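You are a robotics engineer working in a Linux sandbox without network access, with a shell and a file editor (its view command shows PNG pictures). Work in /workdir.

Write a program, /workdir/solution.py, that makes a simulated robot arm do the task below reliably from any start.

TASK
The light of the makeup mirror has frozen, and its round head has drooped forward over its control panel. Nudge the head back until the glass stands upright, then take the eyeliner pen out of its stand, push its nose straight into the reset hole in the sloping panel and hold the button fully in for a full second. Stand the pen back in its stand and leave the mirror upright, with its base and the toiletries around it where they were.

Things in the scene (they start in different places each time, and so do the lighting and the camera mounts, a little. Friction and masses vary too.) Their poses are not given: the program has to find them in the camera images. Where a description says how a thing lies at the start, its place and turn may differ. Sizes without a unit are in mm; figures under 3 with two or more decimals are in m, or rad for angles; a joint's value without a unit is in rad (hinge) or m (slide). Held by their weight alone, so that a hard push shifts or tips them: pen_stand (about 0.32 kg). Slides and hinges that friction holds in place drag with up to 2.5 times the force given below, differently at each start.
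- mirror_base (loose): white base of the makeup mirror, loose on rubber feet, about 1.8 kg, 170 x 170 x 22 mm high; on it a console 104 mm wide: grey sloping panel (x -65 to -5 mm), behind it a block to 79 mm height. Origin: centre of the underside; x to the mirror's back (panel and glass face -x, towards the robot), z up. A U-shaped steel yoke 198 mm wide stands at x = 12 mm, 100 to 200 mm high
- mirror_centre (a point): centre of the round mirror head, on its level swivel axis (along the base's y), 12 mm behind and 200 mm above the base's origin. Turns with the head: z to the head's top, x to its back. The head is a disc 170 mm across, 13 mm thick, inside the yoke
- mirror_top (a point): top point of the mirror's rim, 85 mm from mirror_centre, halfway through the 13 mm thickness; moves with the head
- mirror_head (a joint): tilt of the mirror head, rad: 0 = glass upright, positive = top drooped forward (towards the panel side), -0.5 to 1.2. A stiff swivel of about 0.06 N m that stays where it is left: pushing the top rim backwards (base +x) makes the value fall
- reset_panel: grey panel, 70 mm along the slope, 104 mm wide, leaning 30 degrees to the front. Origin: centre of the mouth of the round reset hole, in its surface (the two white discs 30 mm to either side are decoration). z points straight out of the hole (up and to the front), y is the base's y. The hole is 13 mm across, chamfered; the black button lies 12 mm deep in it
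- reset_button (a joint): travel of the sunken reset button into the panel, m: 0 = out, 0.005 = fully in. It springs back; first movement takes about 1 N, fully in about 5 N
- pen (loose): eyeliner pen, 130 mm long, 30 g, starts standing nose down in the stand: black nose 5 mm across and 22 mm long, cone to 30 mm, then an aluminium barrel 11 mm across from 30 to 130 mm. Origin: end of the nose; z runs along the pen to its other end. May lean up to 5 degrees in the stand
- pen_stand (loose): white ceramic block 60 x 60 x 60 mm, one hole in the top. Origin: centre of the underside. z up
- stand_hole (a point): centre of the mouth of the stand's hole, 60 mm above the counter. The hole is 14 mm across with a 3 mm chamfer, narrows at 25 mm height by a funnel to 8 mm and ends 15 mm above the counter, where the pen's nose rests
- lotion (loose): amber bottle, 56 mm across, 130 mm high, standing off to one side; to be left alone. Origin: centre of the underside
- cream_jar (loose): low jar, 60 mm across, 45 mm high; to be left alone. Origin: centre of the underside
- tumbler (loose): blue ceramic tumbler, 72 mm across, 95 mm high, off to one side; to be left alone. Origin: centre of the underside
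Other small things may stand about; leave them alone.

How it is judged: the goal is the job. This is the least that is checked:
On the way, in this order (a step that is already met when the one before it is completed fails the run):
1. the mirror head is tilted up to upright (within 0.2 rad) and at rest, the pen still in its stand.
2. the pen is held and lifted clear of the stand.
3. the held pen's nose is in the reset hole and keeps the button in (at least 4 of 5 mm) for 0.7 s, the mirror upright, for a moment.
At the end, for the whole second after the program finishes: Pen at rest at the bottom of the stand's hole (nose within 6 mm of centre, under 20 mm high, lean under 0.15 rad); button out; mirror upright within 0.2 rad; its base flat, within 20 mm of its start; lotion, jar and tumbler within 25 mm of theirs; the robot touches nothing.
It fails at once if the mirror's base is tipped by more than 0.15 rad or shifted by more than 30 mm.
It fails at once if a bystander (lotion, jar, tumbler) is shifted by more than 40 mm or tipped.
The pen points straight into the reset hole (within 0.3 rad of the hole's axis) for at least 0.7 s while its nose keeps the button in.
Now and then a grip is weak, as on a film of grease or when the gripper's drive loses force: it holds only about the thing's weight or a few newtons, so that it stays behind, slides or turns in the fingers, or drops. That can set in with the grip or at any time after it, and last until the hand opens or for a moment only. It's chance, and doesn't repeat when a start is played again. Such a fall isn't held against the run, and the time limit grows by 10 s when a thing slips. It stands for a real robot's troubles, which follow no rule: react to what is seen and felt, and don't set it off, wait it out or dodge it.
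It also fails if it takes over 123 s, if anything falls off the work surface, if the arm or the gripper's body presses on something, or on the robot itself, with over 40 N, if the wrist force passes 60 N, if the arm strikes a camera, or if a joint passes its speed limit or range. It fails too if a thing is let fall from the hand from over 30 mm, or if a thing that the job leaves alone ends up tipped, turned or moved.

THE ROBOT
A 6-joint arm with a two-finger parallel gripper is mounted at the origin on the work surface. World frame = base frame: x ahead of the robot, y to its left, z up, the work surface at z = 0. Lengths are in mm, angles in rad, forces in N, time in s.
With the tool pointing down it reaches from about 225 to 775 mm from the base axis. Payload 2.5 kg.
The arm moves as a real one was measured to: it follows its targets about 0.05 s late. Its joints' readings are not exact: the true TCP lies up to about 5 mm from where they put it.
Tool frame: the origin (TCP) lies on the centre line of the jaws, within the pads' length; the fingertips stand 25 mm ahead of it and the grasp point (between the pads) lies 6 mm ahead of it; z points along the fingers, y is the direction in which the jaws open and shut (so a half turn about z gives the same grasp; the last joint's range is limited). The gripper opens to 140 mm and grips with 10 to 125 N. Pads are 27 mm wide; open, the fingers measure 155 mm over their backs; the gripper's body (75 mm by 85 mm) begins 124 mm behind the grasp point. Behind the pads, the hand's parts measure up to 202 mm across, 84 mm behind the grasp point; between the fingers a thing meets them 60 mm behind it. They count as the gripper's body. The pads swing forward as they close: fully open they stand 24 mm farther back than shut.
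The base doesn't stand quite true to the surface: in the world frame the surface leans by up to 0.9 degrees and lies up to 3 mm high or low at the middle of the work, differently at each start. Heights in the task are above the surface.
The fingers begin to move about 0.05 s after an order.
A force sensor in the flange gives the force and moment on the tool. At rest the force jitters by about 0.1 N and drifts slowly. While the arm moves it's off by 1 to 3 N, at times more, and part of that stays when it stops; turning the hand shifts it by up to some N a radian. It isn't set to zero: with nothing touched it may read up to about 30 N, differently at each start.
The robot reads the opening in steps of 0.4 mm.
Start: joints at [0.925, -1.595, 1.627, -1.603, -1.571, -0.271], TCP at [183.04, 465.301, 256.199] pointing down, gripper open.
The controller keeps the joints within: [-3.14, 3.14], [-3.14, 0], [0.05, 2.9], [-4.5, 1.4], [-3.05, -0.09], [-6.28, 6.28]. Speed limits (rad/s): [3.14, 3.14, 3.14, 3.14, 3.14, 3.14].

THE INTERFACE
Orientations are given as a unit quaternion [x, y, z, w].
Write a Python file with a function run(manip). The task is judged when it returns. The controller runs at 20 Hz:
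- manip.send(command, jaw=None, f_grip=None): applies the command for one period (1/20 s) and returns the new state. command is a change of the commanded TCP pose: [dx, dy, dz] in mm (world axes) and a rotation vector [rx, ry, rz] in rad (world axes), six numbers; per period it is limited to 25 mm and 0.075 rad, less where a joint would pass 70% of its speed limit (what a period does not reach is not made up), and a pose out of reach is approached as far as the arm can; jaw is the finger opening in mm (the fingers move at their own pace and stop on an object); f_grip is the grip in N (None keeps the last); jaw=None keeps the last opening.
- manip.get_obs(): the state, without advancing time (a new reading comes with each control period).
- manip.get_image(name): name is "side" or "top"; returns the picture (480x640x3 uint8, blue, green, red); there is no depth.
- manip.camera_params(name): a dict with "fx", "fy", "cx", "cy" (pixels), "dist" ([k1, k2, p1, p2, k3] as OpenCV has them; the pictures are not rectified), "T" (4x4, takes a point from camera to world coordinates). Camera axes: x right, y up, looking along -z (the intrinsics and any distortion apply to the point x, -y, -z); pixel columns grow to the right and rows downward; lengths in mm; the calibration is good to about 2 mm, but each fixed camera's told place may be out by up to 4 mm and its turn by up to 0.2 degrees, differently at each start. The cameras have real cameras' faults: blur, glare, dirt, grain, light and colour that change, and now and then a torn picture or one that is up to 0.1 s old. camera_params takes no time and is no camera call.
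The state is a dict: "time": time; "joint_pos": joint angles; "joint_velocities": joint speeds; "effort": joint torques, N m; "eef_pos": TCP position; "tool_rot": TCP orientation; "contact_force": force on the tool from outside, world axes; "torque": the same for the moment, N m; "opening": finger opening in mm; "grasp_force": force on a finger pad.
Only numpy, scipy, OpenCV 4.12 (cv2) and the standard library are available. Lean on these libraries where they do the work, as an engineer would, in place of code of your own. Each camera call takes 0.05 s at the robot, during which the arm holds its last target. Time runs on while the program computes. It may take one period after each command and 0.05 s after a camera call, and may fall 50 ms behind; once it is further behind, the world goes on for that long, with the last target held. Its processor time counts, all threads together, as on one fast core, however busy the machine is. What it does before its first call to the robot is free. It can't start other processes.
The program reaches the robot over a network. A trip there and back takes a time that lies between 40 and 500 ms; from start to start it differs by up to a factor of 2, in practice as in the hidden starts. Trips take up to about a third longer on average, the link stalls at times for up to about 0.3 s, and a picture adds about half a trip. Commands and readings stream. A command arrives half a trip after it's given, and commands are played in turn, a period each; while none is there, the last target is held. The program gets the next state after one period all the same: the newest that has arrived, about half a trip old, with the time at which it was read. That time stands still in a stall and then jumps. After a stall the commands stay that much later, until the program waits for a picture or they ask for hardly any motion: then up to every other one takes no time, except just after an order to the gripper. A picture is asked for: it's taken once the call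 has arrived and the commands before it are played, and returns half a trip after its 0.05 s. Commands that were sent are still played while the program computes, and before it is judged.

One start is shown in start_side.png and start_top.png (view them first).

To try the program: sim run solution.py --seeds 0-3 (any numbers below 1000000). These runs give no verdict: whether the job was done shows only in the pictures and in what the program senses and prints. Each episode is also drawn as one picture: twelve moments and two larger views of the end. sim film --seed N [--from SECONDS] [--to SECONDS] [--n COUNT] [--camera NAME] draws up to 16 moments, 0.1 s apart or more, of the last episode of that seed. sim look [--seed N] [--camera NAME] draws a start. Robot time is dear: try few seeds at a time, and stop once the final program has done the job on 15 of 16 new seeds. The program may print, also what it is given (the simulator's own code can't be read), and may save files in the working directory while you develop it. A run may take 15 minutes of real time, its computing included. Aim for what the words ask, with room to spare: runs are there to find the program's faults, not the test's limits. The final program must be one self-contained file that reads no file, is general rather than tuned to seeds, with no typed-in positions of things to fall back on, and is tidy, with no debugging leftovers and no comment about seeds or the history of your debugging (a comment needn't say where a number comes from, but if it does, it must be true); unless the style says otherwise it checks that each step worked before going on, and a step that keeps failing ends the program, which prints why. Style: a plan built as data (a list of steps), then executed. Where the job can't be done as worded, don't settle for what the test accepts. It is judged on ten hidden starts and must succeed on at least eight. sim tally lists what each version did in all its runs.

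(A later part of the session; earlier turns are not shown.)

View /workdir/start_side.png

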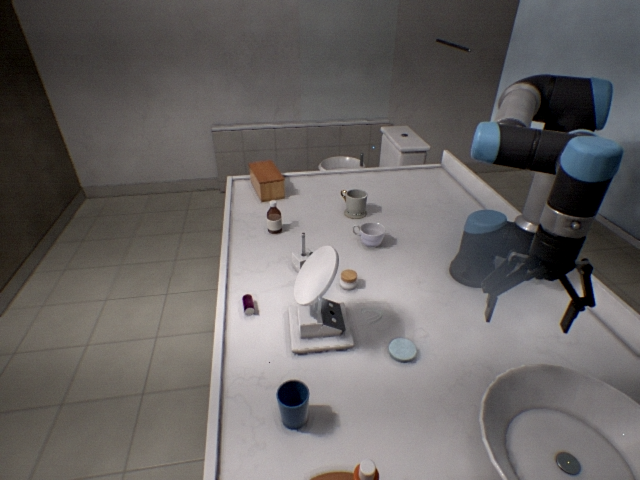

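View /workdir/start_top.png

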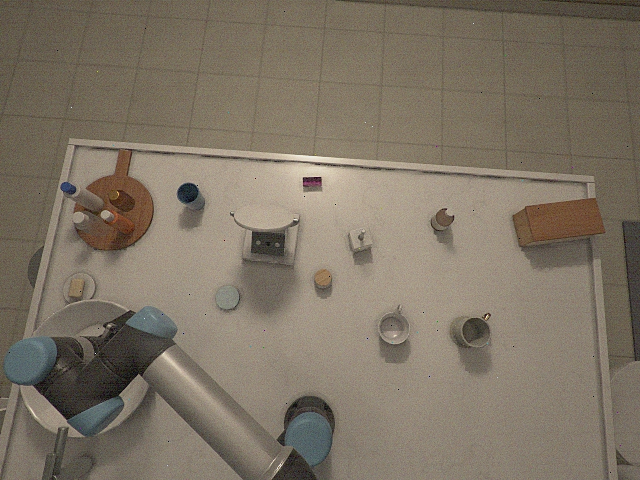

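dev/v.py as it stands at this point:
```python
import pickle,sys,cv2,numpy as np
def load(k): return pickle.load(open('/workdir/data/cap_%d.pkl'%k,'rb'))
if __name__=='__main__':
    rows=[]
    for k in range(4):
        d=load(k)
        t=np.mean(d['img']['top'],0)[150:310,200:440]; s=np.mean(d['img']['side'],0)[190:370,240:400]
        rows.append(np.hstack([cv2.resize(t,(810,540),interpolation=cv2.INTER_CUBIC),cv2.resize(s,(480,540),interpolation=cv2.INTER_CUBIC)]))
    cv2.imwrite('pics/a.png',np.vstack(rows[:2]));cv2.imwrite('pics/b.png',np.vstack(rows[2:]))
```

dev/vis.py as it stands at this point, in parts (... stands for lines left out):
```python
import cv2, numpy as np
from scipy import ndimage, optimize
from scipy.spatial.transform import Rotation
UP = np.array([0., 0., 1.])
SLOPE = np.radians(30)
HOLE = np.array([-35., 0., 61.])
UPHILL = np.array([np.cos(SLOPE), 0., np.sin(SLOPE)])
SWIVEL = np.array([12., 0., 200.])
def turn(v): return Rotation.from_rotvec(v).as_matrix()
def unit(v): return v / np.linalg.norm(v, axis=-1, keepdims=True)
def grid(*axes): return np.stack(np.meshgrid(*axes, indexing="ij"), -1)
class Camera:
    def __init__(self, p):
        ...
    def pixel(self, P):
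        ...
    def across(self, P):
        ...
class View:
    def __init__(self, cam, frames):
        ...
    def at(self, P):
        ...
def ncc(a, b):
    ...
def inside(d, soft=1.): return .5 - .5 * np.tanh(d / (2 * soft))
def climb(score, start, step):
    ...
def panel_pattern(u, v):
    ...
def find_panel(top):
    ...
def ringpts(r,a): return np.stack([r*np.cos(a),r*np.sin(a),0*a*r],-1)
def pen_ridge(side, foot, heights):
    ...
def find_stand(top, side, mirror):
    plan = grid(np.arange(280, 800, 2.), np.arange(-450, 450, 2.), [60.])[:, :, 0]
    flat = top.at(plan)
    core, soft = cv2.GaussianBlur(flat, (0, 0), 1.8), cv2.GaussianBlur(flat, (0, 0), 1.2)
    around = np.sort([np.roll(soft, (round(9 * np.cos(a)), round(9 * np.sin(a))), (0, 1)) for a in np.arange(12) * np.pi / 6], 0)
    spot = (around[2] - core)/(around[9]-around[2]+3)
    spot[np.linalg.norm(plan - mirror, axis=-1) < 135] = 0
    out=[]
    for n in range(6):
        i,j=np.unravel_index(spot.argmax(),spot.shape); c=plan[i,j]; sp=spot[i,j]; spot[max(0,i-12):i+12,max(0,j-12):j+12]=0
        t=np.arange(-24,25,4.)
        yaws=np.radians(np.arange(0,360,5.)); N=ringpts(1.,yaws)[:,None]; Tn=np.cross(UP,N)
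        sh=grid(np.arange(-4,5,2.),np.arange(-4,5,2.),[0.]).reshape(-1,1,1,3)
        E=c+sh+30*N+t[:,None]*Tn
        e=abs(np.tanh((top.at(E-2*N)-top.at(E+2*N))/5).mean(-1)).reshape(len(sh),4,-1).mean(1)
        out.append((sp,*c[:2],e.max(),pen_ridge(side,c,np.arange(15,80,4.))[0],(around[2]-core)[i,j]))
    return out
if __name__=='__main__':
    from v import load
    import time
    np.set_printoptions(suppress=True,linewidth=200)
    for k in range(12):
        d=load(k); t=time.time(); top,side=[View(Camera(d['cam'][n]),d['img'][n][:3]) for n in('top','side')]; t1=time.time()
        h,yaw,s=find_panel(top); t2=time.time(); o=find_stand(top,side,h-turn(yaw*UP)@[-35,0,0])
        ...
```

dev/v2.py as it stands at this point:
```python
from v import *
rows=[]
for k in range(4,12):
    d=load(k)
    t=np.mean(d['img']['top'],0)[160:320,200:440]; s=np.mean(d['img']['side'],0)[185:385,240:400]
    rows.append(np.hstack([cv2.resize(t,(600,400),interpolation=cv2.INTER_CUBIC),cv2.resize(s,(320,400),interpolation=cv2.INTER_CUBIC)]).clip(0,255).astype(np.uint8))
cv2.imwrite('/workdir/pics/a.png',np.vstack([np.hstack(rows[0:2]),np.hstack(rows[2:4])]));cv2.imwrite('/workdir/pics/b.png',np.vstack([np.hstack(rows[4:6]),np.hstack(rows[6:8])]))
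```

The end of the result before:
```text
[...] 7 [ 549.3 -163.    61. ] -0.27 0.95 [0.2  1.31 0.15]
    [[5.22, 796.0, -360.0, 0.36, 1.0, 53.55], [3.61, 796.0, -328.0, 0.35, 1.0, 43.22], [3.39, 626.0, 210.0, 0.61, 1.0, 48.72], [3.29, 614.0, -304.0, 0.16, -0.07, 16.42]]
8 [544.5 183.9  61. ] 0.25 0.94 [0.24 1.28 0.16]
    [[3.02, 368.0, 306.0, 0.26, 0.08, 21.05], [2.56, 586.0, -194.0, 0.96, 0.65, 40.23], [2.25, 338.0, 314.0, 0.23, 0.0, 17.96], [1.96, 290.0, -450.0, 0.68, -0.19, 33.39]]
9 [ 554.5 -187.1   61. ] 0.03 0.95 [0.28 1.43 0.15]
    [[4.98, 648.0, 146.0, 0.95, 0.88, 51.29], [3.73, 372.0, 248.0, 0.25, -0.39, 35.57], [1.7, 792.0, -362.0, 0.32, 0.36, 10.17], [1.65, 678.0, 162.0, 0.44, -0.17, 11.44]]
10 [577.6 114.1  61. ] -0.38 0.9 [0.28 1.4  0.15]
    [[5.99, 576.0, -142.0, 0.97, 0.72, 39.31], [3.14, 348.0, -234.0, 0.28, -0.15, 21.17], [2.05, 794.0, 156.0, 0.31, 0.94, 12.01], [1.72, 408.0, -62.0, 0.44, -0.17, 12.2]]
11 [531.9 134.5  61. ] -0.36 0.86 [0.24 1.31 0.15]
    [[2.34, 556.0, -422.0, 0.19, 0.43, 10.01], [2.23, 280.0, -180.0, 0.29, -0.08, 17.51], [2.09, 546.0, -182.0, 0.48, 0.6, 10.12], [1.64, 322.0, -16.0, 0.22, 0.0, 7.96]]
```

```bash
cd /workdir; python3 - <<'E'
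s=open('dev/vis.py').read(); s=s[:s.index("if __name__")]
s+='''
import pickle, os
class Arm:
    def __init__(s,m):
        s.m=m; s.o=m.get_obs(); s.p=np.array(s.o['eef_pos']); s.R=Rotation.from_quat(s.o['tool_rot']).as_matrix(); s.log=[]; s.tag=''; s.pics=[]
    def step(s,p=None,R=None,**k):
        p=s.p if p is None else p; R=s.R if R is None else R
        s.o=s.m.send([*(p-s.p),*Rotation.from_matrix(R@s.R.T).as_rotvec()],**k); s.p,s.R=p,R
        s.log.append((s.tag,p.copy(),R.copy(),s.o))
    def move(s,p,R=None,v=200,w=.9,**k):
        R=s.R if R is None else R; p0,R0=s.p,s.R; r=Rotation.from_matrix(R@R0.T).as_rotvec(); d=np.linalg.norm(p-p0)
        T=max(1.5*d/v,1.5*np.linalg.norm(r)/w,np.sqrt(6*d/800),.1); n=int(np.ceil(T*20))
        for i in range(1,n+1):
            u=i/n;u=u*u*(3-2*u); s.step(p0+u*(p-p0),turn(u*r)@R0,**k)
    def wait(s,t,**k):
        for i in range(round(t*20)): s.step(**k)
    def pic(s,n=2):
        s.wait(.2); d={c:[s.m.get_image(c) for i in range(n)] for c in('top','side')}; s.o=s.m.get_obs()
        s.pics.append((s.tag,s.p.copy(),s.R.copy(),s.o,d)); return d
def down(yaw): return turn(yaw*UP)@np.diag([1.,-1,-1])
def run(m):
    a=Arm(m); cp={n:m.camera_params(n) for n in('top','side')}; info={}
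    try:
        a.tag='start'; d=a.pic(3); top,side=[View(Camera(cp[n]),d[n]) for n in('top','side')]
        h,yaw,s=find_panel(top); B=turn(yaw*UP); base=h-B@HOLE
        c=max(find_stand(top,side,base+61*UP),key=lambda c:min(c[0],3)*c[3]**2*c[4]); st=np.array([c[1],c[2],60.])
        print(h,yaw,st); info=dict(h=h,yaw=yaw,st=st)
        arc=lambda t: base+B@(SWIVEL+[-85*np.sin(t)-6.5*np.cos(t)-13.5,0,85*np.cos(t)-25+25])
        a.tag='go'; a.move(a.p+100*UP,jaw=0,f_grip=20); a.move(base+B@[-130,0,330],down(yaw)); a.move(base+B@[-130,0,240]); a.tag='pre'; a.pic()
        a.tag='nudge'; a.move(arc(1.2),v=80)
        for t in np.linspace(1.2,0,60): a.step(arc(t))
        a.wait(.5); a.tag='nudged'; a.pic()
        a.tag='back'; a.move(base+B@[-200,0,330]); a.pic()
        ray=st-side.cam.pos; gy=np.arctan2(ray[1],ray[0])+np.pi
        a.tag='hover'; a.move(st+270*UP,down(gy),jaw=40); a.move(st+125*UP); a.pic()
        a.tag='down'; a.move(st+55*UP,v=80); a.wait(.5); a.tag='around'; a.pic()
        a.tag='close'; a.wait(1.5,jaw=0,f_grip=60); a.tag='closed'; a.pic(1); g=a.p.copy()
        a.tag='lift'; a.move(g+70*UP,v=60); a.tag='lifted'; a.pic()
        L=115-15; n=B@[-.5,0,np.cos(SLOPE)]; Rp=turn(-SLOPE*B[:,1])@down(yaw)
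        a.tag='carry'; a.move(g+150*UP); v=base+B@[-130,0,70]+L*n; a.move(v+100*UP,Rp); a.move(v); a.tag='view'; a.pic()
        a.tag='near'; a.move(h+(L+25)*n); a.pic(); a.wait(.6); f0=a.o['contact_force']
        a.tag='poke'
        for i in range(200):
            a.step(a.p-.25*n)
            if np.linalg.norm(a.o['contact_force']-f0)>7: break
        a.tag='hold'; a.wait(1); a.pic(1); a.tag='out'; a.move(h+(L+25)*n,v=30)
        q=h+17*B[:,1]+L*n; a.move(q+12*n); a.wait(.6); f0=a.o['contact_force']; a.tag='poke2'
        for i in range(160):
            a.step(a.p-.15*n)
            if np.linalg.norm(a.o['contact_force']-f0)>3: break
        a.tag='hold2'; a.wait(1); a.tag='out'; a.move(q+25*n,v=30); a.move(v+100*UP)
        a.tag='ret'; a.move(g+150*UP,down(gy)); a.move(g+60*UP); a.pic(); a.tag='ins'; a.move(g+1*UP,v=25); a.wait(.5); a.tag='open'; a.wait(1,jaw=40); a.move(g+120*UP); a.tag='end'; a.pic()
    finally:
        pickle.dump(dict(cam=cp,log=a.log,pics=a.pics,info=info),open('/workdir/data/e1_%d.pkl'%len([f for f in os.listdir('/workdir/data') if f.startswith('e1')]),'wb'))
'''
open('dev/e1.py','w').write(s)
E
sim run dev/e1.py --seeds 0; ls pics
```

```text
seed 0: ran (75.21 s, 0.82 s of it while the program computed)
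  peaks (forces smoothed over 0.04 s; joint_speed as a share of its limit): {'wrist_N': 25.77, 'joint_speed': 0.38}
  printed:
    [584.10385844 204.34741988  61.        ] -0.18374702639578877 [ 654. -128.   60.]
seed 0 drawn, picture: /workdir/pics/film_13_0.png
1 run
a.png
b.png
film_13_0.png
look_1.png
look_2.png
look_3.png
look_4.png
```

View /workdir/pics/film_13_0.png

```bash
cd /workdir; python3 -c "import matplotlib; print(matplotlib.__version__)"; cat > dev/l1.py <<'E'
import pickle,sys,numpy as np,cv2
from vis import *
np.set_printoptions(suppress=True,linewidth=200,precision=2)
d=pickle.load(open('/workdir/data/e1_%s.pkl'%sys.argv[1],'rb'))
last=None
for i,(tag,p,R,o) in enumerate(d['log']):
    if tag!=last: f0=o['contact_force']; print('--',tag,f0); j=0
    last=tag; j+=1
    ev={'nudge':5,'close':2,'lift':3,'poke':4,'hold':3,'poke2':4,'hold2':2,'ins':6,'open':3,'carry':10}.get(tag,0)
    if ev and j%ev==0: print('%.2f'%o['time'],p,o['eef_pos']-p,o['contact_force']-f0,o['torque'],o['opening'],round(o['grasp_force'],1))
T=[]
for tag,p,R,o,im in d['pics'][1:]:
    row=[]
    for n in('top','side'):
        cam=Camera(d['cam'][n]); c=o['eef_pos']+R[:,2]*45; uv=np.round(cam.pixel(c))
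        g=cv2.getRectSubPix(np.mean(im[n],0).astype(np.uint8),(91,91),tuple(uv)); g=cv2.resize(g,None,fx=4,fy=4,interpolation=cv2.INTER_CUBIC)
        for P in [o['eef_pos'],o['eef_pos']+25*R[:,2],o['eef_pos']+100*R[:,2]]:
            cv2.circle(g,tuple(np.int32((cam.pixel(P)-uv+45.5)*4)),2,(0,0,255),-1)
        cv2.putText(g,tag,(5,20),0,.7,(0,255,0),2); row.append(g)
    T.append(np.vstack(row)); print(tag,o['eef_pos']-p,Rotation.from_matrix(Rotation.from_quat(o['tool_rot']).as_matrix()@R.T).as_rotvec()*1000,o['opening'])
T+=[T[0]*0]*3
cv2.imwrite('/workdir/pics/a.png',np.vstack([np.hstack(T[:4]),np.hstack(T[4:8])]));cv2.imwrite('/workdir/pics/b.png',np.hstack(T[7:12]))
E
python3 dev/l1.py 0
```

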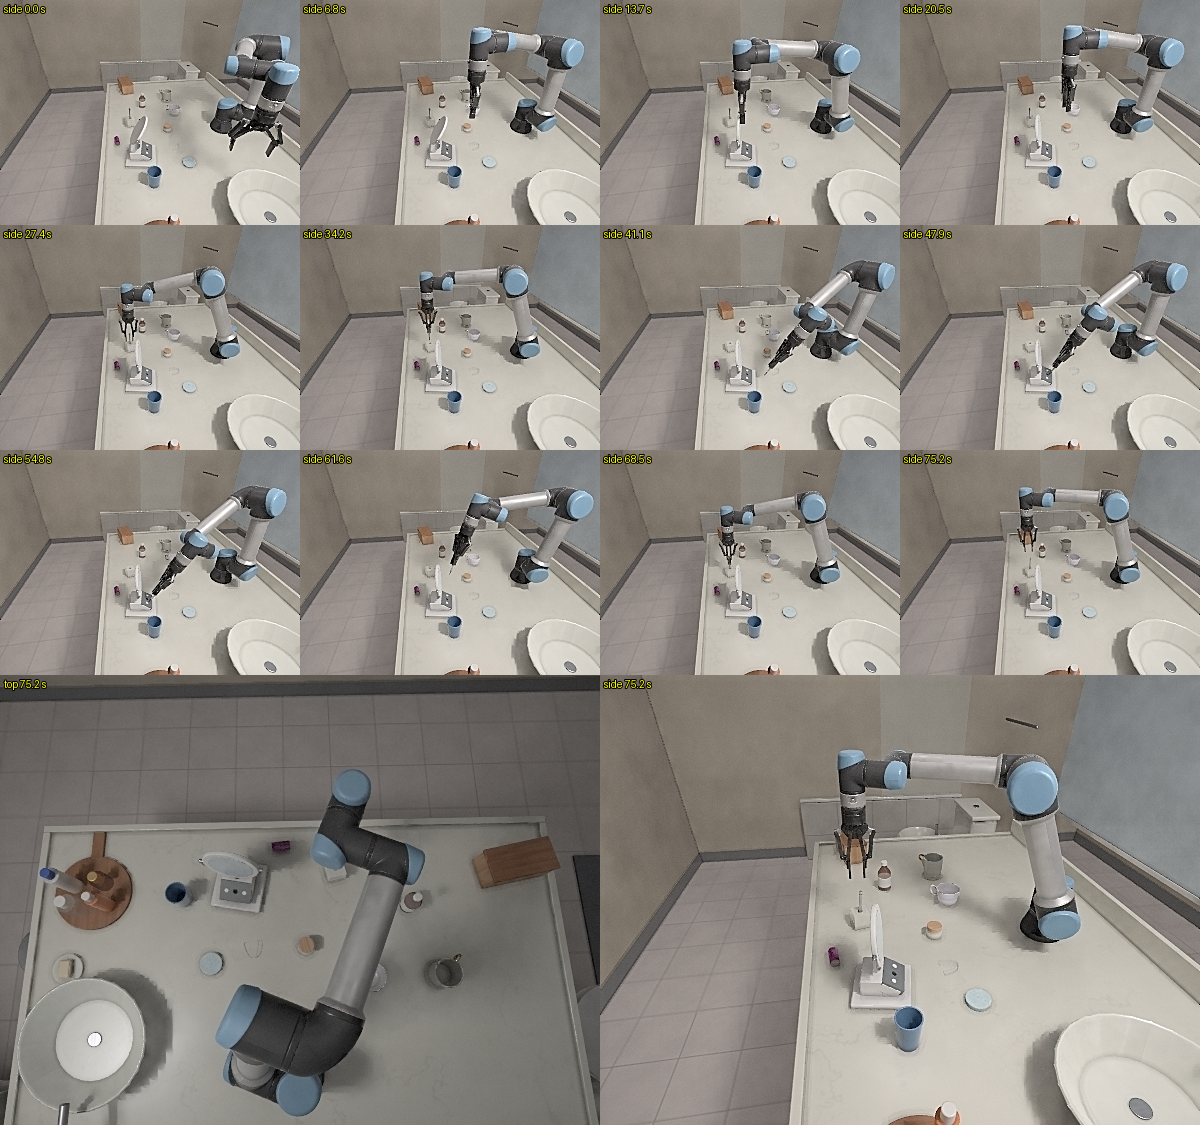

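```text
-- start [  6.01  11.6  -19.43]
-- go [  6.26  11.81 -19.38]
-- pre [ 13.54   1.59 -19.82]
-- nudge [ 13.82   1.62 -18.9 ]
9.97 [499.4  220.09 238.26] [-8.7   1.62  1.73] [-0.    0.11 -0.23] [-0.11 -0.38 -0.12] 0.0 0.0
10.22 [517.6  216.71 234.64] [-19.84   3.73   4.01] [-0.67  0.68 -0.32] [-0.11 -0.36 -0.11] 0.0 0.0
10.47 [533.42 213.77 231.48] [-18.48   3.43   3.67] [ 0.19  0.29 -0.28] [-0.08 -0.35 -0.12] 0.0 0.0
10.72 [537.35 213.04 232.41] [-6.12  1.12 -0.53] [ 0.4  -0.01  0.22] [-0.11 -0.42 -0.11] 0.0 0.0
10.97 [540.39 212.47 240.22] [-3.51  0.6  -9.21] [-0.04 -0.09 -1.26] [-0.08 -0.36 -0.11] 0.0 0.0
11.22 [544.23 211.76 247.61] [-4.44  0.83 -8.77] [ 0.34  0.27 -0.78] [-0.11 -0.38 -0.11] 0.0 0.0
11.47 [548.82 210.9  254.51] [-5.33  1.   -8.19] [ 0.33  0.2  -1.7 ] [-0.1  -0.39 -0.12] 0.0 0.0
11.72 [554.12 209.92 260.85] [-6.17  1.15 -7.53] [ 0.33 -0.   -0.35] [-0.09 -0.4  -0.11] 0.0 0.0
11.97 [560.06 208.82 266.56] [-6.94  1.29 -6.8 ] [ 0.54 -0.33 -1.07] [-0.11 -0.4  -0.11] 0.0 0.0
12.22 [566.6  207.6  271.58] [-7.64  1.42 -6.  ] [-0.16  0.64 -0.59] [-0.1  -0.39 -0.1 ] 0.0 0.0
12.47 [573.65 206.29 275.87] [-8.64  1.61 -5.43] [-1.04  0.99 -1.56] [-0.05 -0.07 -0.12] 0.0 0.5
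12.72 [581.16 204.9  279.37] [-8.96  1.65 -4.36] [-0.96  0.47 -1.57] [-0.09 -0.05 -0.12] 0.0 0.5
12.97 [589.03 203.43 282.05] [-9.41  1.72 -3.4 ] [-0.7  -0.1  -1.58] [-0.15 -0.03 -0.12] 0.0 0.5
13.22 [597.2  201.91 283.88] [-9.76  1.77 -2.38] [-1.52 -0.54 -1.18] [-0.2   0.04 -0.13] 0.0 0.6
13.48 [605.57 200.36 284.84] [-9.72  1.74 -1.22] [-2.16  0.21 -0.32] [-0.28  0.12 -0.12] 0.0 0.8
13.72 [610.65 199.41 285.  ] [-6.71  1.18 -0.19] [-2.16 -0.46  0.56] [-0.28  0.13 -0.13] 0.0 0.8
13.97 [610.65 199.41 285.  ] [-0.03 -0.01  0.11] [-2.43  0.23  2.28] [-0.13  0.28 -0.11] -0.0 1.1
-- nudged [ 12.2    1.98 -17.85]
-- back [ 12.06   2.12 -17.72]
-- hover [ 14.28   2.36 -19.7 ]
-- down [  2.9   12.11 -19.74]
-- around [  2.83  11.84 -19.11]
-- close [  2.6   11.68 -19.6 ]
29.21 [ 654. -128.  115.] [-0. -0. -0.] [0.23 0.36 0.02] [ 0.35 -0.27 -0.12] 39.852000000000004 0.0
29.32 [ 654. -128.  115.] [-0.   -0.   -0.01] [0.15 0.27 0.38] [ 0.35 -0.28 -0.12] 39.852000000000004 0.0
29.42 [ 654. -128.  115.] [-0.  0. -0.] [0.36 0.17 0.41] [ 0.36 -0.27 -0.12] 39.114000000000004 0.0
29.51 [ 654. -128.  115.] [-0. -0. -0.] [-0.15  0.45  0.12] [ 0.37 -0.27 -0.12] 17.712000000000003 0.0
29.62 [ 654. -128.  115.] [ 0.05 -0.03  0.13] [-0.55  0.29  1.35] [ 0.34 -0.19 -0.12] 9.225000000000001 58.2
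29.72 [ 654. -128.  115.] [ 0.05 -0.03  0.14] [-0.44  0.09  1.4 ] [ 0.33 -0.17 -0.12] 9.225000000000001 58.2
29.82 [ 654. -128.  115.] [ 0.04 -0.03  0.12] [-0.2   0.3   1.65] [ 0.35 -0.18 -0.12] 9.225000000000001 58.2
29.92 [ 654. -128.  115.] [ 0.04 -0.04  0.12] [-0.28  0.4   1.46] [ 0.34 -0.18 -0.11] 9.225000000000001 58.2
30.02 [ 654. -128.  115.] [ 0.04 -0.03  0.13] [-0.34  0.31  1.23] [ 0.34 -0.19 -0.12] 9.225000000000001 58.2
30.12 [ 654. -128.  115.] [ 0.04 -0.03  0.12] [-0.25  0.62  1.38] [ 0.34 -0.18 -0.12] 9.225000000000001 58.2
30.15 [ 654. -128.  115.] [ 0.04 -0.03  0.12] [-0.42 -0.03  1.48] [ 0.34 -0.19 -0.12] 9.225000000000001 58.2
30.15 [ 654. -128.  115.] [ 0.04 -0.03  0.12] [-0.42 -0.03  1.48] [ 0.34 -0.19 -0.12] 9.225000000000001 58.2
30.42 [ 654. -128.  115.] [ 0.04 -0.03  0.12] [-0.09  0.32  1.31] [ 0.34 -0.19 -0.11] 9.225000000000001 58.2
30.52 [ 654. -128.  115.] [ 0.04 -0.03  0.13] [-0.01  0.09  1.37] [ 0.35 -0.18 -0.13] 9.225000000000001 58.2
30.62 [ 654. -128.  115.] [ 0.04 -0.03  0.12] [-0.42  0.12  1.4 ] [ 0.34 -0.18 -0.11] 9.225000000000001 58.2
-- closed [  2.46  11.86 -18.11]
-- lift [  2.23  11.95 -18.04]
31.78 [ 654.   -128.    116.45] [ 0.05 -0.03 -1.33] [ 0.11  0.01 -0.38] [ 0.34 -0.18 -0.13] 9.225000000000001 58.2
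31.94 [ 654.   -128.    120.47] [ 0.02 -0.02 -5.26] [ 0.47  0.1  -1.63] [ 0.32 -0.31 -0.11] 9.225000000000001 58.2
32.08 [ 654.   -128.    126.51] [-0.08  0.03 -9.87] [ 0.46  0.08 -2.23] [ 0.35 -0.27 -0.11] 9.225000000000001 58.2
32.23 [ 654.   -128.    134.04] [ -0.06   0.03 -13.19] [ 0.27  0.   -2.37] [ 0.36 -0.27 -0.11] 9.225000000000001 58.2
32.38 [ 654.   -128.    142.55] [ -0.05   0.02 -15.5 ] [ 0.45 -0.2  -2.4 ] [ 0.36 -0.28 -0.12] 9.225000000000001 58.2
32.53 [ 654.  -128.   151.5] [ -0.04   0.02 -16.79] [ 0.48 -0.24 -2.43] [ 0.35 -0.28 -0.12] 9.225000000000001 58.2
32.68 [ 654.   -128.    160.36] [ -0.03   0.01 -17.07] [ 0.26 -0.25 -1.68] [ 0.35 -0.26 -0.11] 9.225000000000001 58.2
32.83 [ 654.  -128.   168.6] [ -0.02   0.01 -16.34] [ 0.12 -0.33 -2.07] [ 0.35 -0.26 -0.12] 9.225000000000001 58.2
32.98 [ 654.  -128.   175.7] [ -0.02   0.   -14.61] [ 0.24 -0.07 -1.79] [ 0.34 -0.27 -0.12] 9.225000000000001 58.2
33.13 [ 654.   -128.    181.12] [ -0.01   0.   -11.86] [ 0.94  0.15 -2.55] [ 0.36 -0.27 -0.12] 9.225000000000001 58.2
33.27 [ 654.   -128.    184.34] [-0.    0.01 -8.46] [ 1.39  0.11 -2.  ] [ 0.35 -0.28 -0.11] 9.225000000000001 58.2
-- lifted [  2.87  11.54 -19.42]
-- carry [  2.76  12.12 -20.  ]
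35.68 [ 654.   -128.    239.69] [ -0.17   0.07 -40.86] [-0.13 -0.63 -0.96] [ 0.35 -0.27 -0.11] 9.225000000000001 58.2
36.18 [ 651.54 -123.84  264.9 ] [ 2.57 -4.19 -2.51] [-0.39 -0.51  0.38] [ 0.36 -0.29 -0.11] 9.225000000000001 58.2
36.68 [627.19 -82.71 263.94] [ 16.78 -28.35   0.53] [ 1.   -0.86 -0.29] [ 0.27 -0.26 -0.11] 9.225000000000001 58.2
37.18 [584.99 -11.45 262.27] [ 25.77 -43.53   0.96] [ 3.45 -1.05  1.06] [ 0.12 -0.08 -0.1 ] 9.225000000000001 58.2
37.69 [535.15  72.74 260.3 ] [ 28.91 -48.84   1.11] [ 6.87 -2.45  2.11] [-0.01  0.21 -0.07] 9.225000000000001 58.2
38.18 [487.86 152.61 258.43] [ 26.97 -45.62   1.04] [ 8.91 -4.79  4.51] [-0.03  0.53 -0.05] 9.225000000000001 58.2
38.68 [453.31 210.96 257.07] [ 18.2  -30.83   0.67] [11.29 -7.9   4.37] [ 0.07  0.79 -0.03] 9.225000000000001 58.2
39.18 [441.54 230.84 255.71] [ 3.61 -6.14  0.96] [ 9.74 -9.49  5.18] [ 0.18  0.95 -0.01] 9.225000000000001 58.2
39.68 [441.54 230.84 190.21] [ 0.09  0.05 46.89] [11.   -9.62  6.64] [ 0.16  0.91 -0.02] 9.225000000000001 58.2
-- view [ 12.66   1.59 -15.44]
-- near [ 13.27   1.81 -14.51]
-- poke [ 12.87   2.08 -15.1 ]
45.31 [523.15 215.68 168.39] [-0.53  0.09  0.8 ] [-0.11  0.06  0.27] [ 0.15  0.95 -0.02] 9.225000000000001 58.2
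45.51 [523.64 215.58 167.52] [-0.74  0.14  1.19] [ 0.01 -0.22  0.12] [ 0.15  0.95 -0.03] 9.225000000000001 58.2
45.71 [524.13 215.49 166.66] [-0.8   0.15  1.29] [-0.03 -0.03  0.6 ] [ 0.15  0.94 -0.03] 9.225000000000001 58.2
45.91 [524.62 215.4  165.79] [-0.8   0.14  1.28] [ 0.75 -0.55  0.42] [ 0.17  0.95 -0.02] 9.225000000000001 58.2
46.11 [525.11 215.31 164.92] [-0.8   0.14  1.28] [ 0.33 -0.16  0.32] [ 0.16  0.95 -0.03] 9.225000000000001 58.2
46.31 [525.61 215.22 164.06] [-0.8   0.14  1.29] [ 0.5  -0.1   0.13] [ 0.17  0.95 -0.02] 9.225000000000001 58.2
46.52 [526.1  215.13 163.19] [-0.79  0.14  1.25] [0.16 0.02 0.2 ] [ 0.16  0.95 -0.03] 9.225000000000001 58.2
46.70 [526.59 215.04 162.32] [-0.83  0.15  1.32] [0.35 0.17 0.61] [ 0.16  0.94 -0.02] 9.225000000000001 58.2
46.91 [527.08 214.94 161.46] [-0.81  0.14  1.28] [0.27 0.18 0.57] [ 0.16  0.94 -0.01] 9.225000000000001 58.2
47.11 [527.57 214.85 160.59] [-0.81  0.14  1.28] [-0.01 -0.33  0.57] [ 0.17  0.94 -0.03] 9.225000000000001 58.2
47.31 [528.06 214.76 159.73] [-0.8   0.14  1.28] [0.59 0.24 0.58] [ 0.16  0.94 -0.01] 9.225000000000001 58.2
47.51 [528.55 214.67 158.86] [-0.81  0.14  1.28] [ 0.27 -0.28  0.68] [ 0.17  0.94 -0.02] 9.225000000000001 58.2
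47.71 [529.05 214.58 157.99] [-0.81  0.14  1.28] [0.03 0.02 0.54] [ 0.16  0.93 -0.03] 9.225000000000001 58.2
47.91 [529.54 214.49 157.13] [-0.81  0.14  1.28] [ 0.64 -0.04  0.43] [ 0.16  0.94 -0.03] 9.225000000000001 58.2
48.11 [530.03 214.4  156.26] [-0.81  0.14  1.28] [ 0.85 -0.18  0.43] [ 0.15  0.94 -0.03] 9.225000000000001 58.2
48.30 [530.52 214.31 155.4 ] [-0.83  0.15  1.32] [ 0.24 -0.2   0.86] [ 0.16  0.94 -0.02] 9.225000000000001 58.2
48.50 [531.01 214.21 154.53] [-0.83  0.15  1.32] [ 0.22 -0.4   0.68] [ 0.16  0.94 -0.03] 9.225000000000001 58.2
48.71 [531.5  214.12 153.66] [-0.81  0.13  1.28] [ 0.32 -0.38  0.81] [ 0.17  0.95 -0.02] 9.225000000000001 58.2
48.91 [532.   214.03 152.8 ] [-0.81  0.14  1.28] [ 0.58 -0.22  0.55] [ 0.16  0.93 -0.02] 9.225000000000001 58.2
49.10 [532.49 213.94 151.93] [-0.83  0.14  1.32] [0.45 0.22 0.49] [ 0.17  0.94 -0.02] 9.225000000000001 58.2
49.32 [532.98 213.85 151.07] [-0.79  0.14  1.25] [0.08 0.15 0.96] [ 0.16  0.93 -0.02] 9.225000000000001 58.2
49.50 [533.47 213.76 150.2 ] [-0.83  0.14  1.32] [ 0.77 -0.2   0.52] [ 0.15  0.94 -0.03] 9.225000000000001 58.2
49.72 [533.96 213.67 149.33] [-0.73  0.2   1.6 ] [-6.32 -0.03  8.21] [-0.11  1.8  -0.25] 9.225000000000001 59.3
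-- hold [ 5.07  2.07 -4.98]
49.86 [533.96 213.67 149.33] [-0.36  0.25  1.38] [-4.14  0.09  4.28] [-0.32  2.64 -0.46] 9.225000000000001 60.1
50.02 [533.96 213.67 149.33] [0.04 0.29 1.17] [-9.74 -0.29 10.61] [-0.54  3.45 -0.65] 9.225000000000001 60.9
50.16 [533.96 213.67 149.33] [0.05 0.27 1.14] [-8.74 -0.14  9.3 ] [-0.58  3.34 -0.66] 9.225000000000001 60.7
50.31 [533.96 213.67 149.33] [0.05 0.28 1.15] [-8.7  -0.44  9.25] [-0.58  3.34 -0.66] 9.225000000000001 60.7
50.46 [533.96 213.67 149.33] [0.05 0.28 1.15] [-8.95 -0.22  9.46] [-0.57  3.35 -0.67] 9.225000000000001 60.7
50.60 [533.96 213.67 149.33] [0.05 0.28 1.15] [-8.6  -0.38  9.52] [-0.58  3.34 -0.66] 9.225000000000001 60.7
50.73 [533.96 213.67 149.33] [0.05 0.28 1.15] [-9.07 -0.31  9.48] [-0.58  3.34 -0.66] 9.225000000000001 60.7
50.91 [533.96 213.67 149.33] [0.05 0.27 1.15] [-8.53 -0.43  9.58] [-0.58  3.34 -0.66] 9.225000000000001 60.7
-- out [-3.55  1.6   4.28]
-- poke2 [ 13.34   1.89 -15.11]
54.15 [532.45 231.24 157.48] [-0.34  0.05  0.45] [-0.11  0.05  0.36] [ 0.15  0.94 -0.03] 9.225000000000001 58.3
54.35 [532.74 231.18 156.96] [-0.46  0.04  0.71] [-0.34 -0.04  0.5 ] [ 0.15  0.95 -0.02] 9.225000000000001 58.3
54.55 [533.04 231.13 156.44] [-0.48  0.07  0.7 ] [-0.17 -0.29  0.35] [ 0.17  0.94 -0.02] 9.225000000000001 58.3
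54.75 [533.33 231.07 155.92] [-0.48  0.08  0.69] [-0.28  0.16  0.51] [ 0.16  0.94 -0.03] 9.225000000000001 58.3
54.95 [533.63 231.02 155.4 ] [-0.48  0.08  0.7 ] [-0.5   0.07  0.45] [ 0.17  0.94 -0.03] 9.225000000000001 58.3
55.15 [533.92 230.96 154.88] [-0.48  0.07  0.69] [-0.41 -0.11  0.21] [ 0.16  0.95 -0.04] 9.225000000000001 58.3
55.35 [534.22 230.91 154.36] [-0.48  0.07  0.7 ] [-0.37  0.25  0.3 ] [ 0.17  0.95 -0.02] 9.225000000000001 58.3
55.55 [534.51 230.85 153.84] [-0.48  0.07  0.69] [0.04 0.22 0.66] [ 0.16  0.94 -0.02] 9.225000000000001 58.3
55.75 [534.81 230.8  153.32] [-0.48  0.08  0.69] [-0.16  0.22  0.13] [ 0.15  0.93 -0.03] 9.225000000000001 58.3
55.95 [535.1  230.75 152.8 ] [-0.48  0.08  0.7 ] [-0.14  0.06  0.55] [ 0.17  0.95 -0.02] 9.225000000000001 58.3
56.15 [535.4  230.69 152.28] [-0.48  0.08  0.7 ] [-0.11 -0.12  0.62] [ 0.15  0.93 -0.03] 9.225000000000001 58.3
56.35 [535.69 230.64 151.76] [-0.48  0.07  0.69] [0.05 0.39 0.21] [ 0.16  0.96 -0.02] 9.225000000000001 58.3
56.55 [535.99 230.58 151.24] [-0.48  0.07  0.7 ] [ 0.37 -0.13  0.32] [ 0.16  0.94 -0.02] 9.225000000000001 58.3
56.74 [536.28 230.53 150.72] [-0.49  0.08  0.72] [-0.01 -0.2   0.74] [ 0.16  0.95 -0.02] 9.225000000000001 58.3
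-- hold2 [ 8.78  1.9  -9.55]
57.00 [536.5  230.48 150.33] [-0.29  0.11  0.77] [-1.36 -0.19  1.5 ] [-0.12  1.68 -0.24] 9.225000000000001 58.9
57.10 [536.5  230.48 150.33] [-0.14  0.13  0.68] [-3.17 -0.07  3.67] [-0.23  2.01 -0.34] 9.225000000000001 59.4
57.20 [536.5  230.48 150.33] [-0.    0.14  0.6 ] [-5.16 -0.05  5.99] [-0.31  2.28 -0.41] 9.225000000000001 59.7
57.30 [536.5  230.48 150.33] [-0.    0.14  0.6 ] [-5.23 -0.12  5.48] [-0.31  2.25 -0.41] 9.225000000000001 59.6
57.40 [536.5  230.48 150.33] [-0.    0.14  0.61] [-4.88 -0.55  4.83] [-0.3   2.25 -0.41] 9.225000000000001 59.6
57.50 [536.5  230.48 150.33] [-0.    0.15  0.61] [-5.15 -0.12  5.04] [-0.31  2.25 -0.4 ] 9.225000000000001 59.6
57.60 [536.5  230.48 150.33] [-0.    0.14  0.61] [-4.8  -0.28  5.21] [-0.31  2.24 -0.4 ] 9.225000000000001 59.6
57.71 [536.5  230.48 150.33] [-0.    0.14  0.61] [-4.82 -0.47  5.32] [-0.32  2.25 -0.4 ] 9.225000000000001 59.6
57.80 [536.5  230.48 150.33] [-0.    0.14  0.61] [-5.09 -0.33  5.59] [-0.31  2.25 -0.41] 9.225000000000001 59.6
57.90 [536.5  230.48 150.33] [-0.01  0.14  0.61] [-5.05 -0.31  5.23] [-0.3   2.25 -0.41] 9.225000000000001 59.6
-- out [ 4.    1.53 -3.89]
-- ret [ 13.55   2.03 -15.11]
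-- ins [  2.34  11.85 -19.18]
66.17 [ 654.   -128.    173.81] [-0.03  0.    1.13] [ 0.02 -0.25 -0.17] [ 0.35 -0.26 -0.12] 9.225000000000001 58.3
66.47 [ 654.   -128.    170.51] [-0.02  0.    3.15] [ 0.28  0.08 -0.12] [ 0.36 -0.27 -0.11] 9.225000000000001 58.3
66.77 [ 654.   -128.    165.55] [-0.03  0.    4.73] [ 0.28 -0.1  -0.17] [ 0.36 -0.26 -0.11] 9.225000000000001 58.3
67.07 [ 654.   -128.    159.33] [-0.02  0.    5.91] [ 0.49 -0.04 -0.62] [ 0.36 -0.27 -0.11] 9.225000000000001 58.3
67.37 [ 654.  -128.   152.3] [-0.04  0.01  6.67] [ 0.15 -0.09 -0.43] [ 0.36 -0.27 -0.11] 9.225000000000001 58.3
67.67 [ 654.   -128.    144.88] [-0.03  0.01  7.05] [ 0.58 -0.3  -0.46] [ 0.36 -0.26 -0.12] 9.225000000000001 58.3
67.97 [ 654.   -128.    137.49] [-0.03  0.02  7.  ] [ 0.04 -0.59 -0.04] [ 0.35 -0.26 -0.11] 9.225000000000001 58.3
68.28 [ 654.   -128.    130.56] [-0.03  0.02  6.35] [ 0.07  0.05 -0.75] [ 0.35 -0.26 -0.11] 9.225000000000001 58.3
68.57 [ 654.   -128.    124.53] [-0.04  0.01  5.69] [ 0.52 -0.46 -0.25] [ 0.35 -0.26 -0.11] 9.225000000000001 58.3
68.87 [ 654.   -128.    119.81] [-0.04  0.01  4.42] [ 0.04  0.32 -0.58] [ 0.36 -0.26 -0.11] 9.225000000000001 58.3
69.17 [ 654.   -128.    116.84] [-0.05  0.01  2.74] [ 0.11 -0.15 -0.38] [ 0.36 -0.27 -0.11] 9.225000000000001 58.3
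69.47 [ 654. -128.  116.] [-0.04  0.01  0.7 ] [ 0.26  0.3  -0.57] [ 0.35 -0.27 -0.11] 9.225000000000001 58.3
69.77 [ 654. -128.  116.] [-0.04  0.02 -0.06] [ 0.55  0.05 -0.72] [ 0.35 -0.26 -0.12] 9.225000000000001 58.3
-- open [  2.56  12.1  -19.83]
70.08 [ 654. -128.  116.] [-0.04  0.02 -0.05] [ 0.19 -0.63 -0.03] [ 0.35 -0.27 -0.11] 9.225000000000001 58.3
70.22 [ 654. -128.  116.] [-0.03  0.01 -0.05] [ 0.25 -0.79 -0.05] [ 0.36 -0.26 -0.11] 9.225000000000001 58.3
70.37 [ 654. -128.  116.] [-0.01  0.01 -0.01] [ 0.08 -0.42  0.51] [ 0.35 -0.26 -0.11] 39.483000000000004 0.0
70.52 [ 654. -128.  116.] [-0.01 -0.   -0.  ] [-0.1  -0.43  0.4 ] [ 0.35 -0.26 -0.13] 39.852000000000004 0.0
70.67 [ 654. -128.  116.] [-0.01 -0.01 -0.  ] [ 0.41 -0.12  0.35] [ 0.34 -0.26 -0.12] 39.852000000000004 0.0
70.83 [ 654. -128.  116.] [-0.01 -0.01 -0.  ] [ 0.04 -0.17  0.25] [ 0.35 -0.27 -0.12] 39.852000000000004 0.0
70.97 [ 654.   -128.    116.95] [-0.01 -0.   -0.96] [ 0.03 -0.7   0.45] [ 0.36 -0.27 -0.12] 39.852000000000004 0.0
71.12 [ 654.  -128.   129.6] [ -0.01   0.   -13.6 ] [ 0.22 -0.32  0.25] [ 0.34 -0.26 -0.1 ] 39.852000000000004 0.0
71.27 [ 654.   -128.    152.56] [ -0.16   0.06 -35.32] [-0.11 -0.28 -0.92] [ 0.35 -0.26 -0.11] 39.852000000000004 0.0
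71.42 [ 654.   -128.    180.19] [ -0.18   0.06 -50.13] [ 0.88  0.16 -0.01] [ 0.35 -0.27 -0.11] 39.852000000000004 0.0
71.57 [ 654.   -128.    206.89] [ -0.08   0.03 -53.56] [ 0.5  -0.75 -0.33] [ 0.36 -0.27 -0.12] 39.852000000000004 0.0
71.71 [ 654.   -128.    227.04] [  0.    -0.   -47.49] [ 0.66 -0.9   0.04] [ 0.34 -0.28 -0.11] 39.852000000000004 0.0
71.87 [ 654. -128.  235.] [  0.07  -0.03 -27.26] [ 0.01 -1.23  0.83] [ 0.36 -0.28 -0.12] 39.852000000000004 0.0
-- end [  2.72  11.01 -18.69]
pre [ 0. -0.  0.] [-0.   -0.   -0.01] 0.0
nudged [-0.08  0.    0.14] [-0.01 -0.04  0.02] -0.0
back [0. 0. 0.] [-0. -0.  0.] -0.0
hover [-0.  0.  0.] [ 0.01 -0.01 -0.01] 39.852000000000004
around [0.   0.   0.01] [ 0.   -0.02 -0.01] 39.852000000000004
closed [ 0.04 -0.03  0.12] [-0.13 -0.21 -0.01] 9.225000000000001
lifted [-0.02  0.02 -0.05] [0.05 0.1  0.01] 9.225000000000001
view [-0.04 -0.   -0.06] [-0.03  0.15  0.  ] 9.225000000000001
near [-0.04 -0.   -0.07] [-0.02  0.16  0.  ] 9.225000000000001
hold [0.05 0.28 1.15] [ 0.28 -1.9   0.47] 9.225000000000001
ret [-0.03  0.01 -0.05] [ 0.05  0.1  -0.01] 9.225000000000001
end [-0.01 -0.01 -0.  ] [-0.   -0.   -0.01] 39.852000000000004
Traceback (most recent call last):
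  File "<string>", line 1, in <module>
    import matplotlib; print(matplotlib.__version__)
    ^^^^^^^^^^^^^^^^^
ModuleNotFoundError: No module named 'matplotlib'
```

View /workdir/pics/a.png

View /workdir/pics/b.png

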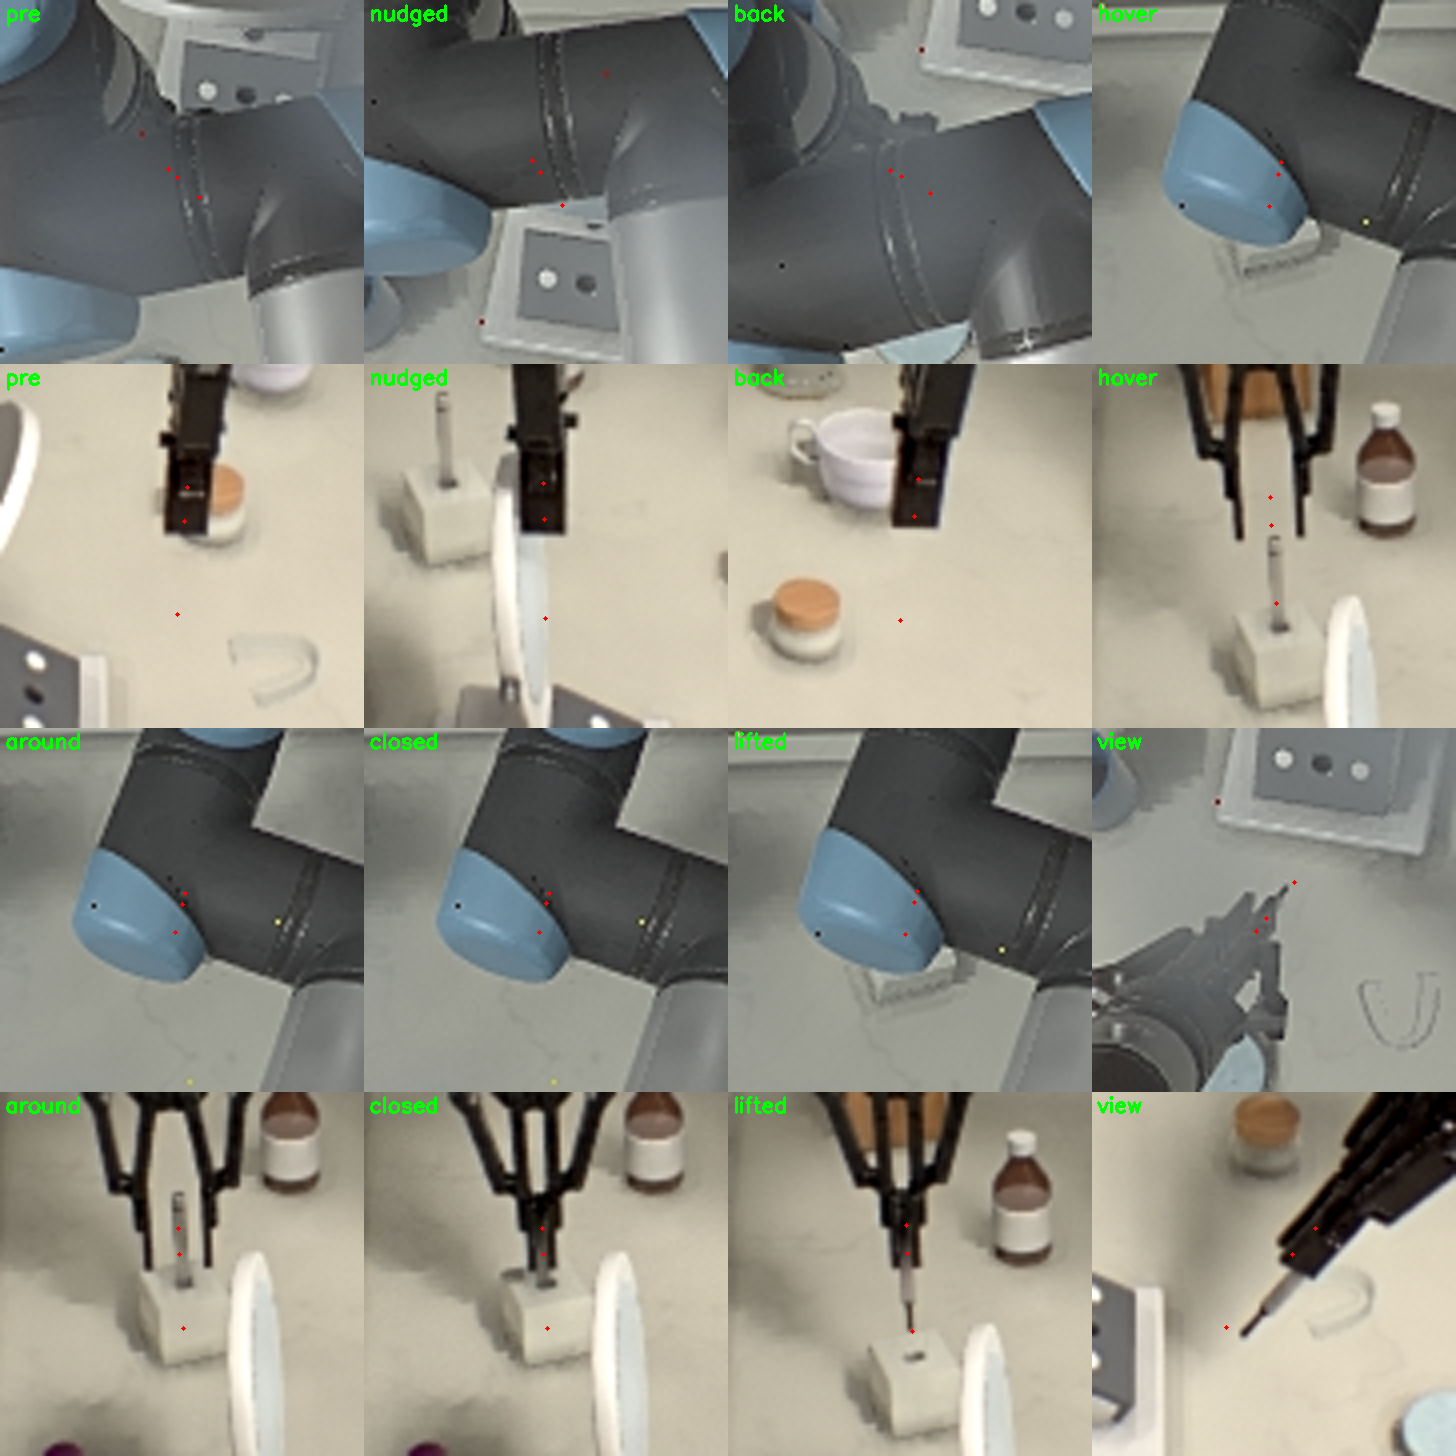

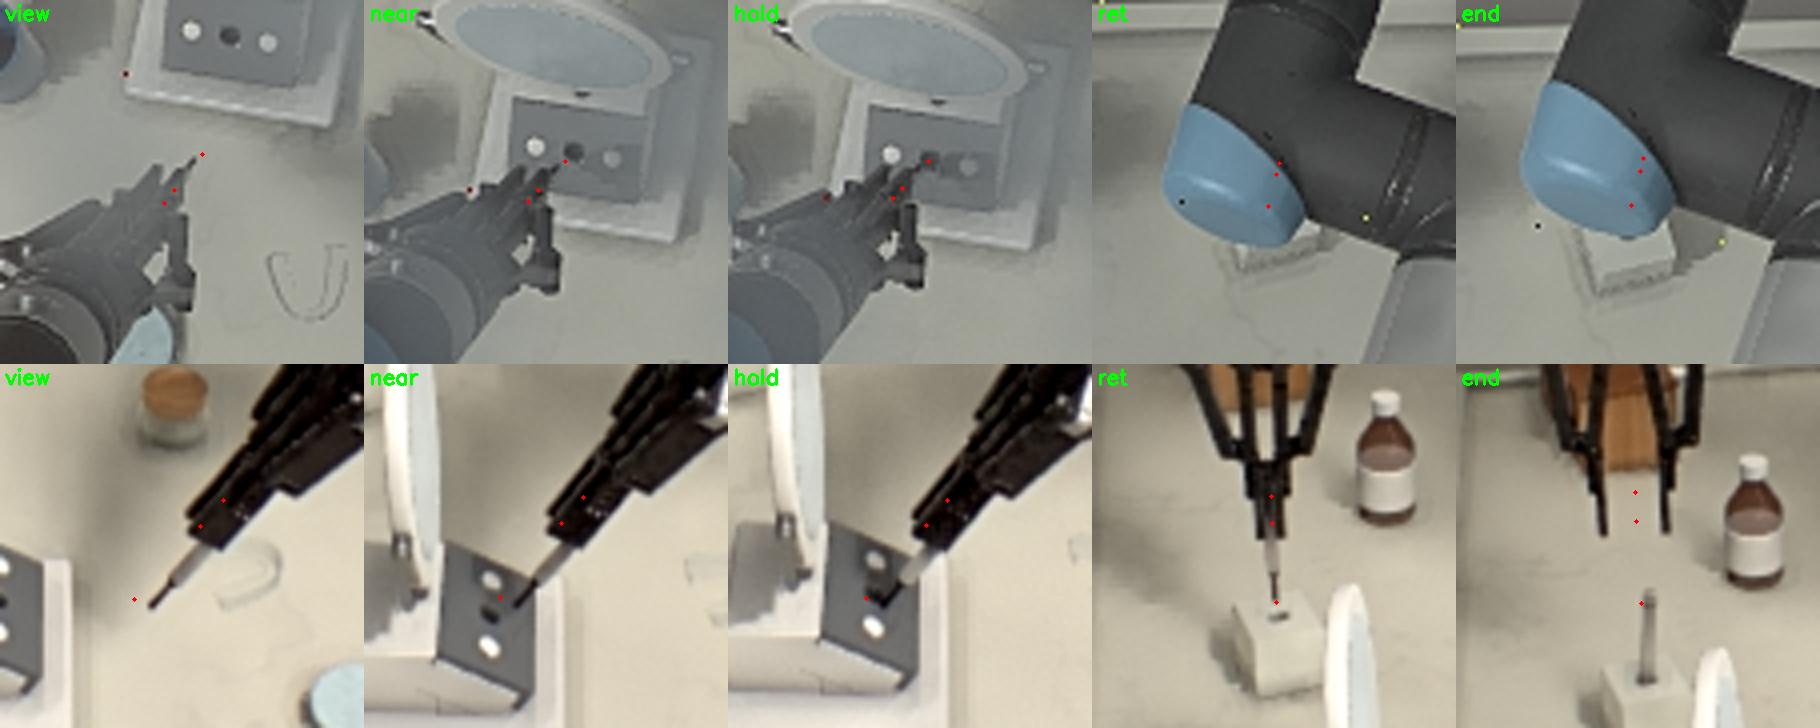

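```bash
cd /workdir; cat > dev/p4.py <<'E'
import pickle
from vis import *
from v import load
np.set_printoptions(suppress=True,linewidth=200,precision=2)
d=pickle.load(open('/workdir/data/e1_0.pkl','rb'))
cam=Camera(d['cam']['side'])
def hit(uv,z):
    n=cv2.undistortPoints(np.array(uv,float).reshape(1,1,2),cam.K,cam.dist)[0,0]; v=cam.R@[*n,1]; return cam.pos+v*(z-cam.pos[2])/v[2]
print('counter back',hit((447,168),0),hit((600,290),0),'front',hit((232,185),0),'floor/wall',hit((520,178),-800),hit((600,215),-800),hit((600,215),-750))
T=[]
for i in (1,4,7,8):
    tag,p,R,o,im=d['pics'][i]; v=View(cam,im['side']); A=cam.across(p)
    g=grid(np.arange(-60,100,.25),np.arange(-60,60,.25)); P=p+g[...,1:]*A[0]+g[...,:1]*A[1]
    im=cv2.cvtColor(np.uint8(np.clip((v.at(P)/200)**.6*255,0,255)),8)
    for s in(-1,1):
        for x in(-13.5,13.5):
            for y in(0,7.5):
                for z in(25,-10,-40):
                    q=A@(R@[x,s*(o['opening']/2+y),z]); cv2.circle(im,tuple(np.int32((q+60)*4)),2,(0,0,255),-1)
    T.append(im)
cv2.imwrite('/workdir/pics/a.png',np.hstack(T))
E
python3 dev/p4.py
```

View /workdir/pics/a.png

```text
counter back [-296.21 -911.34    0.  ] [-364.54  124.86    0.  ] front [ 836.99 -834.47    0.  ] floor/wall [-1939.99 -2406.51  -800.  ] [-2190.53 -1584.37  -800.  ] [-2100.56 -1505.94  -750.  ]
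```

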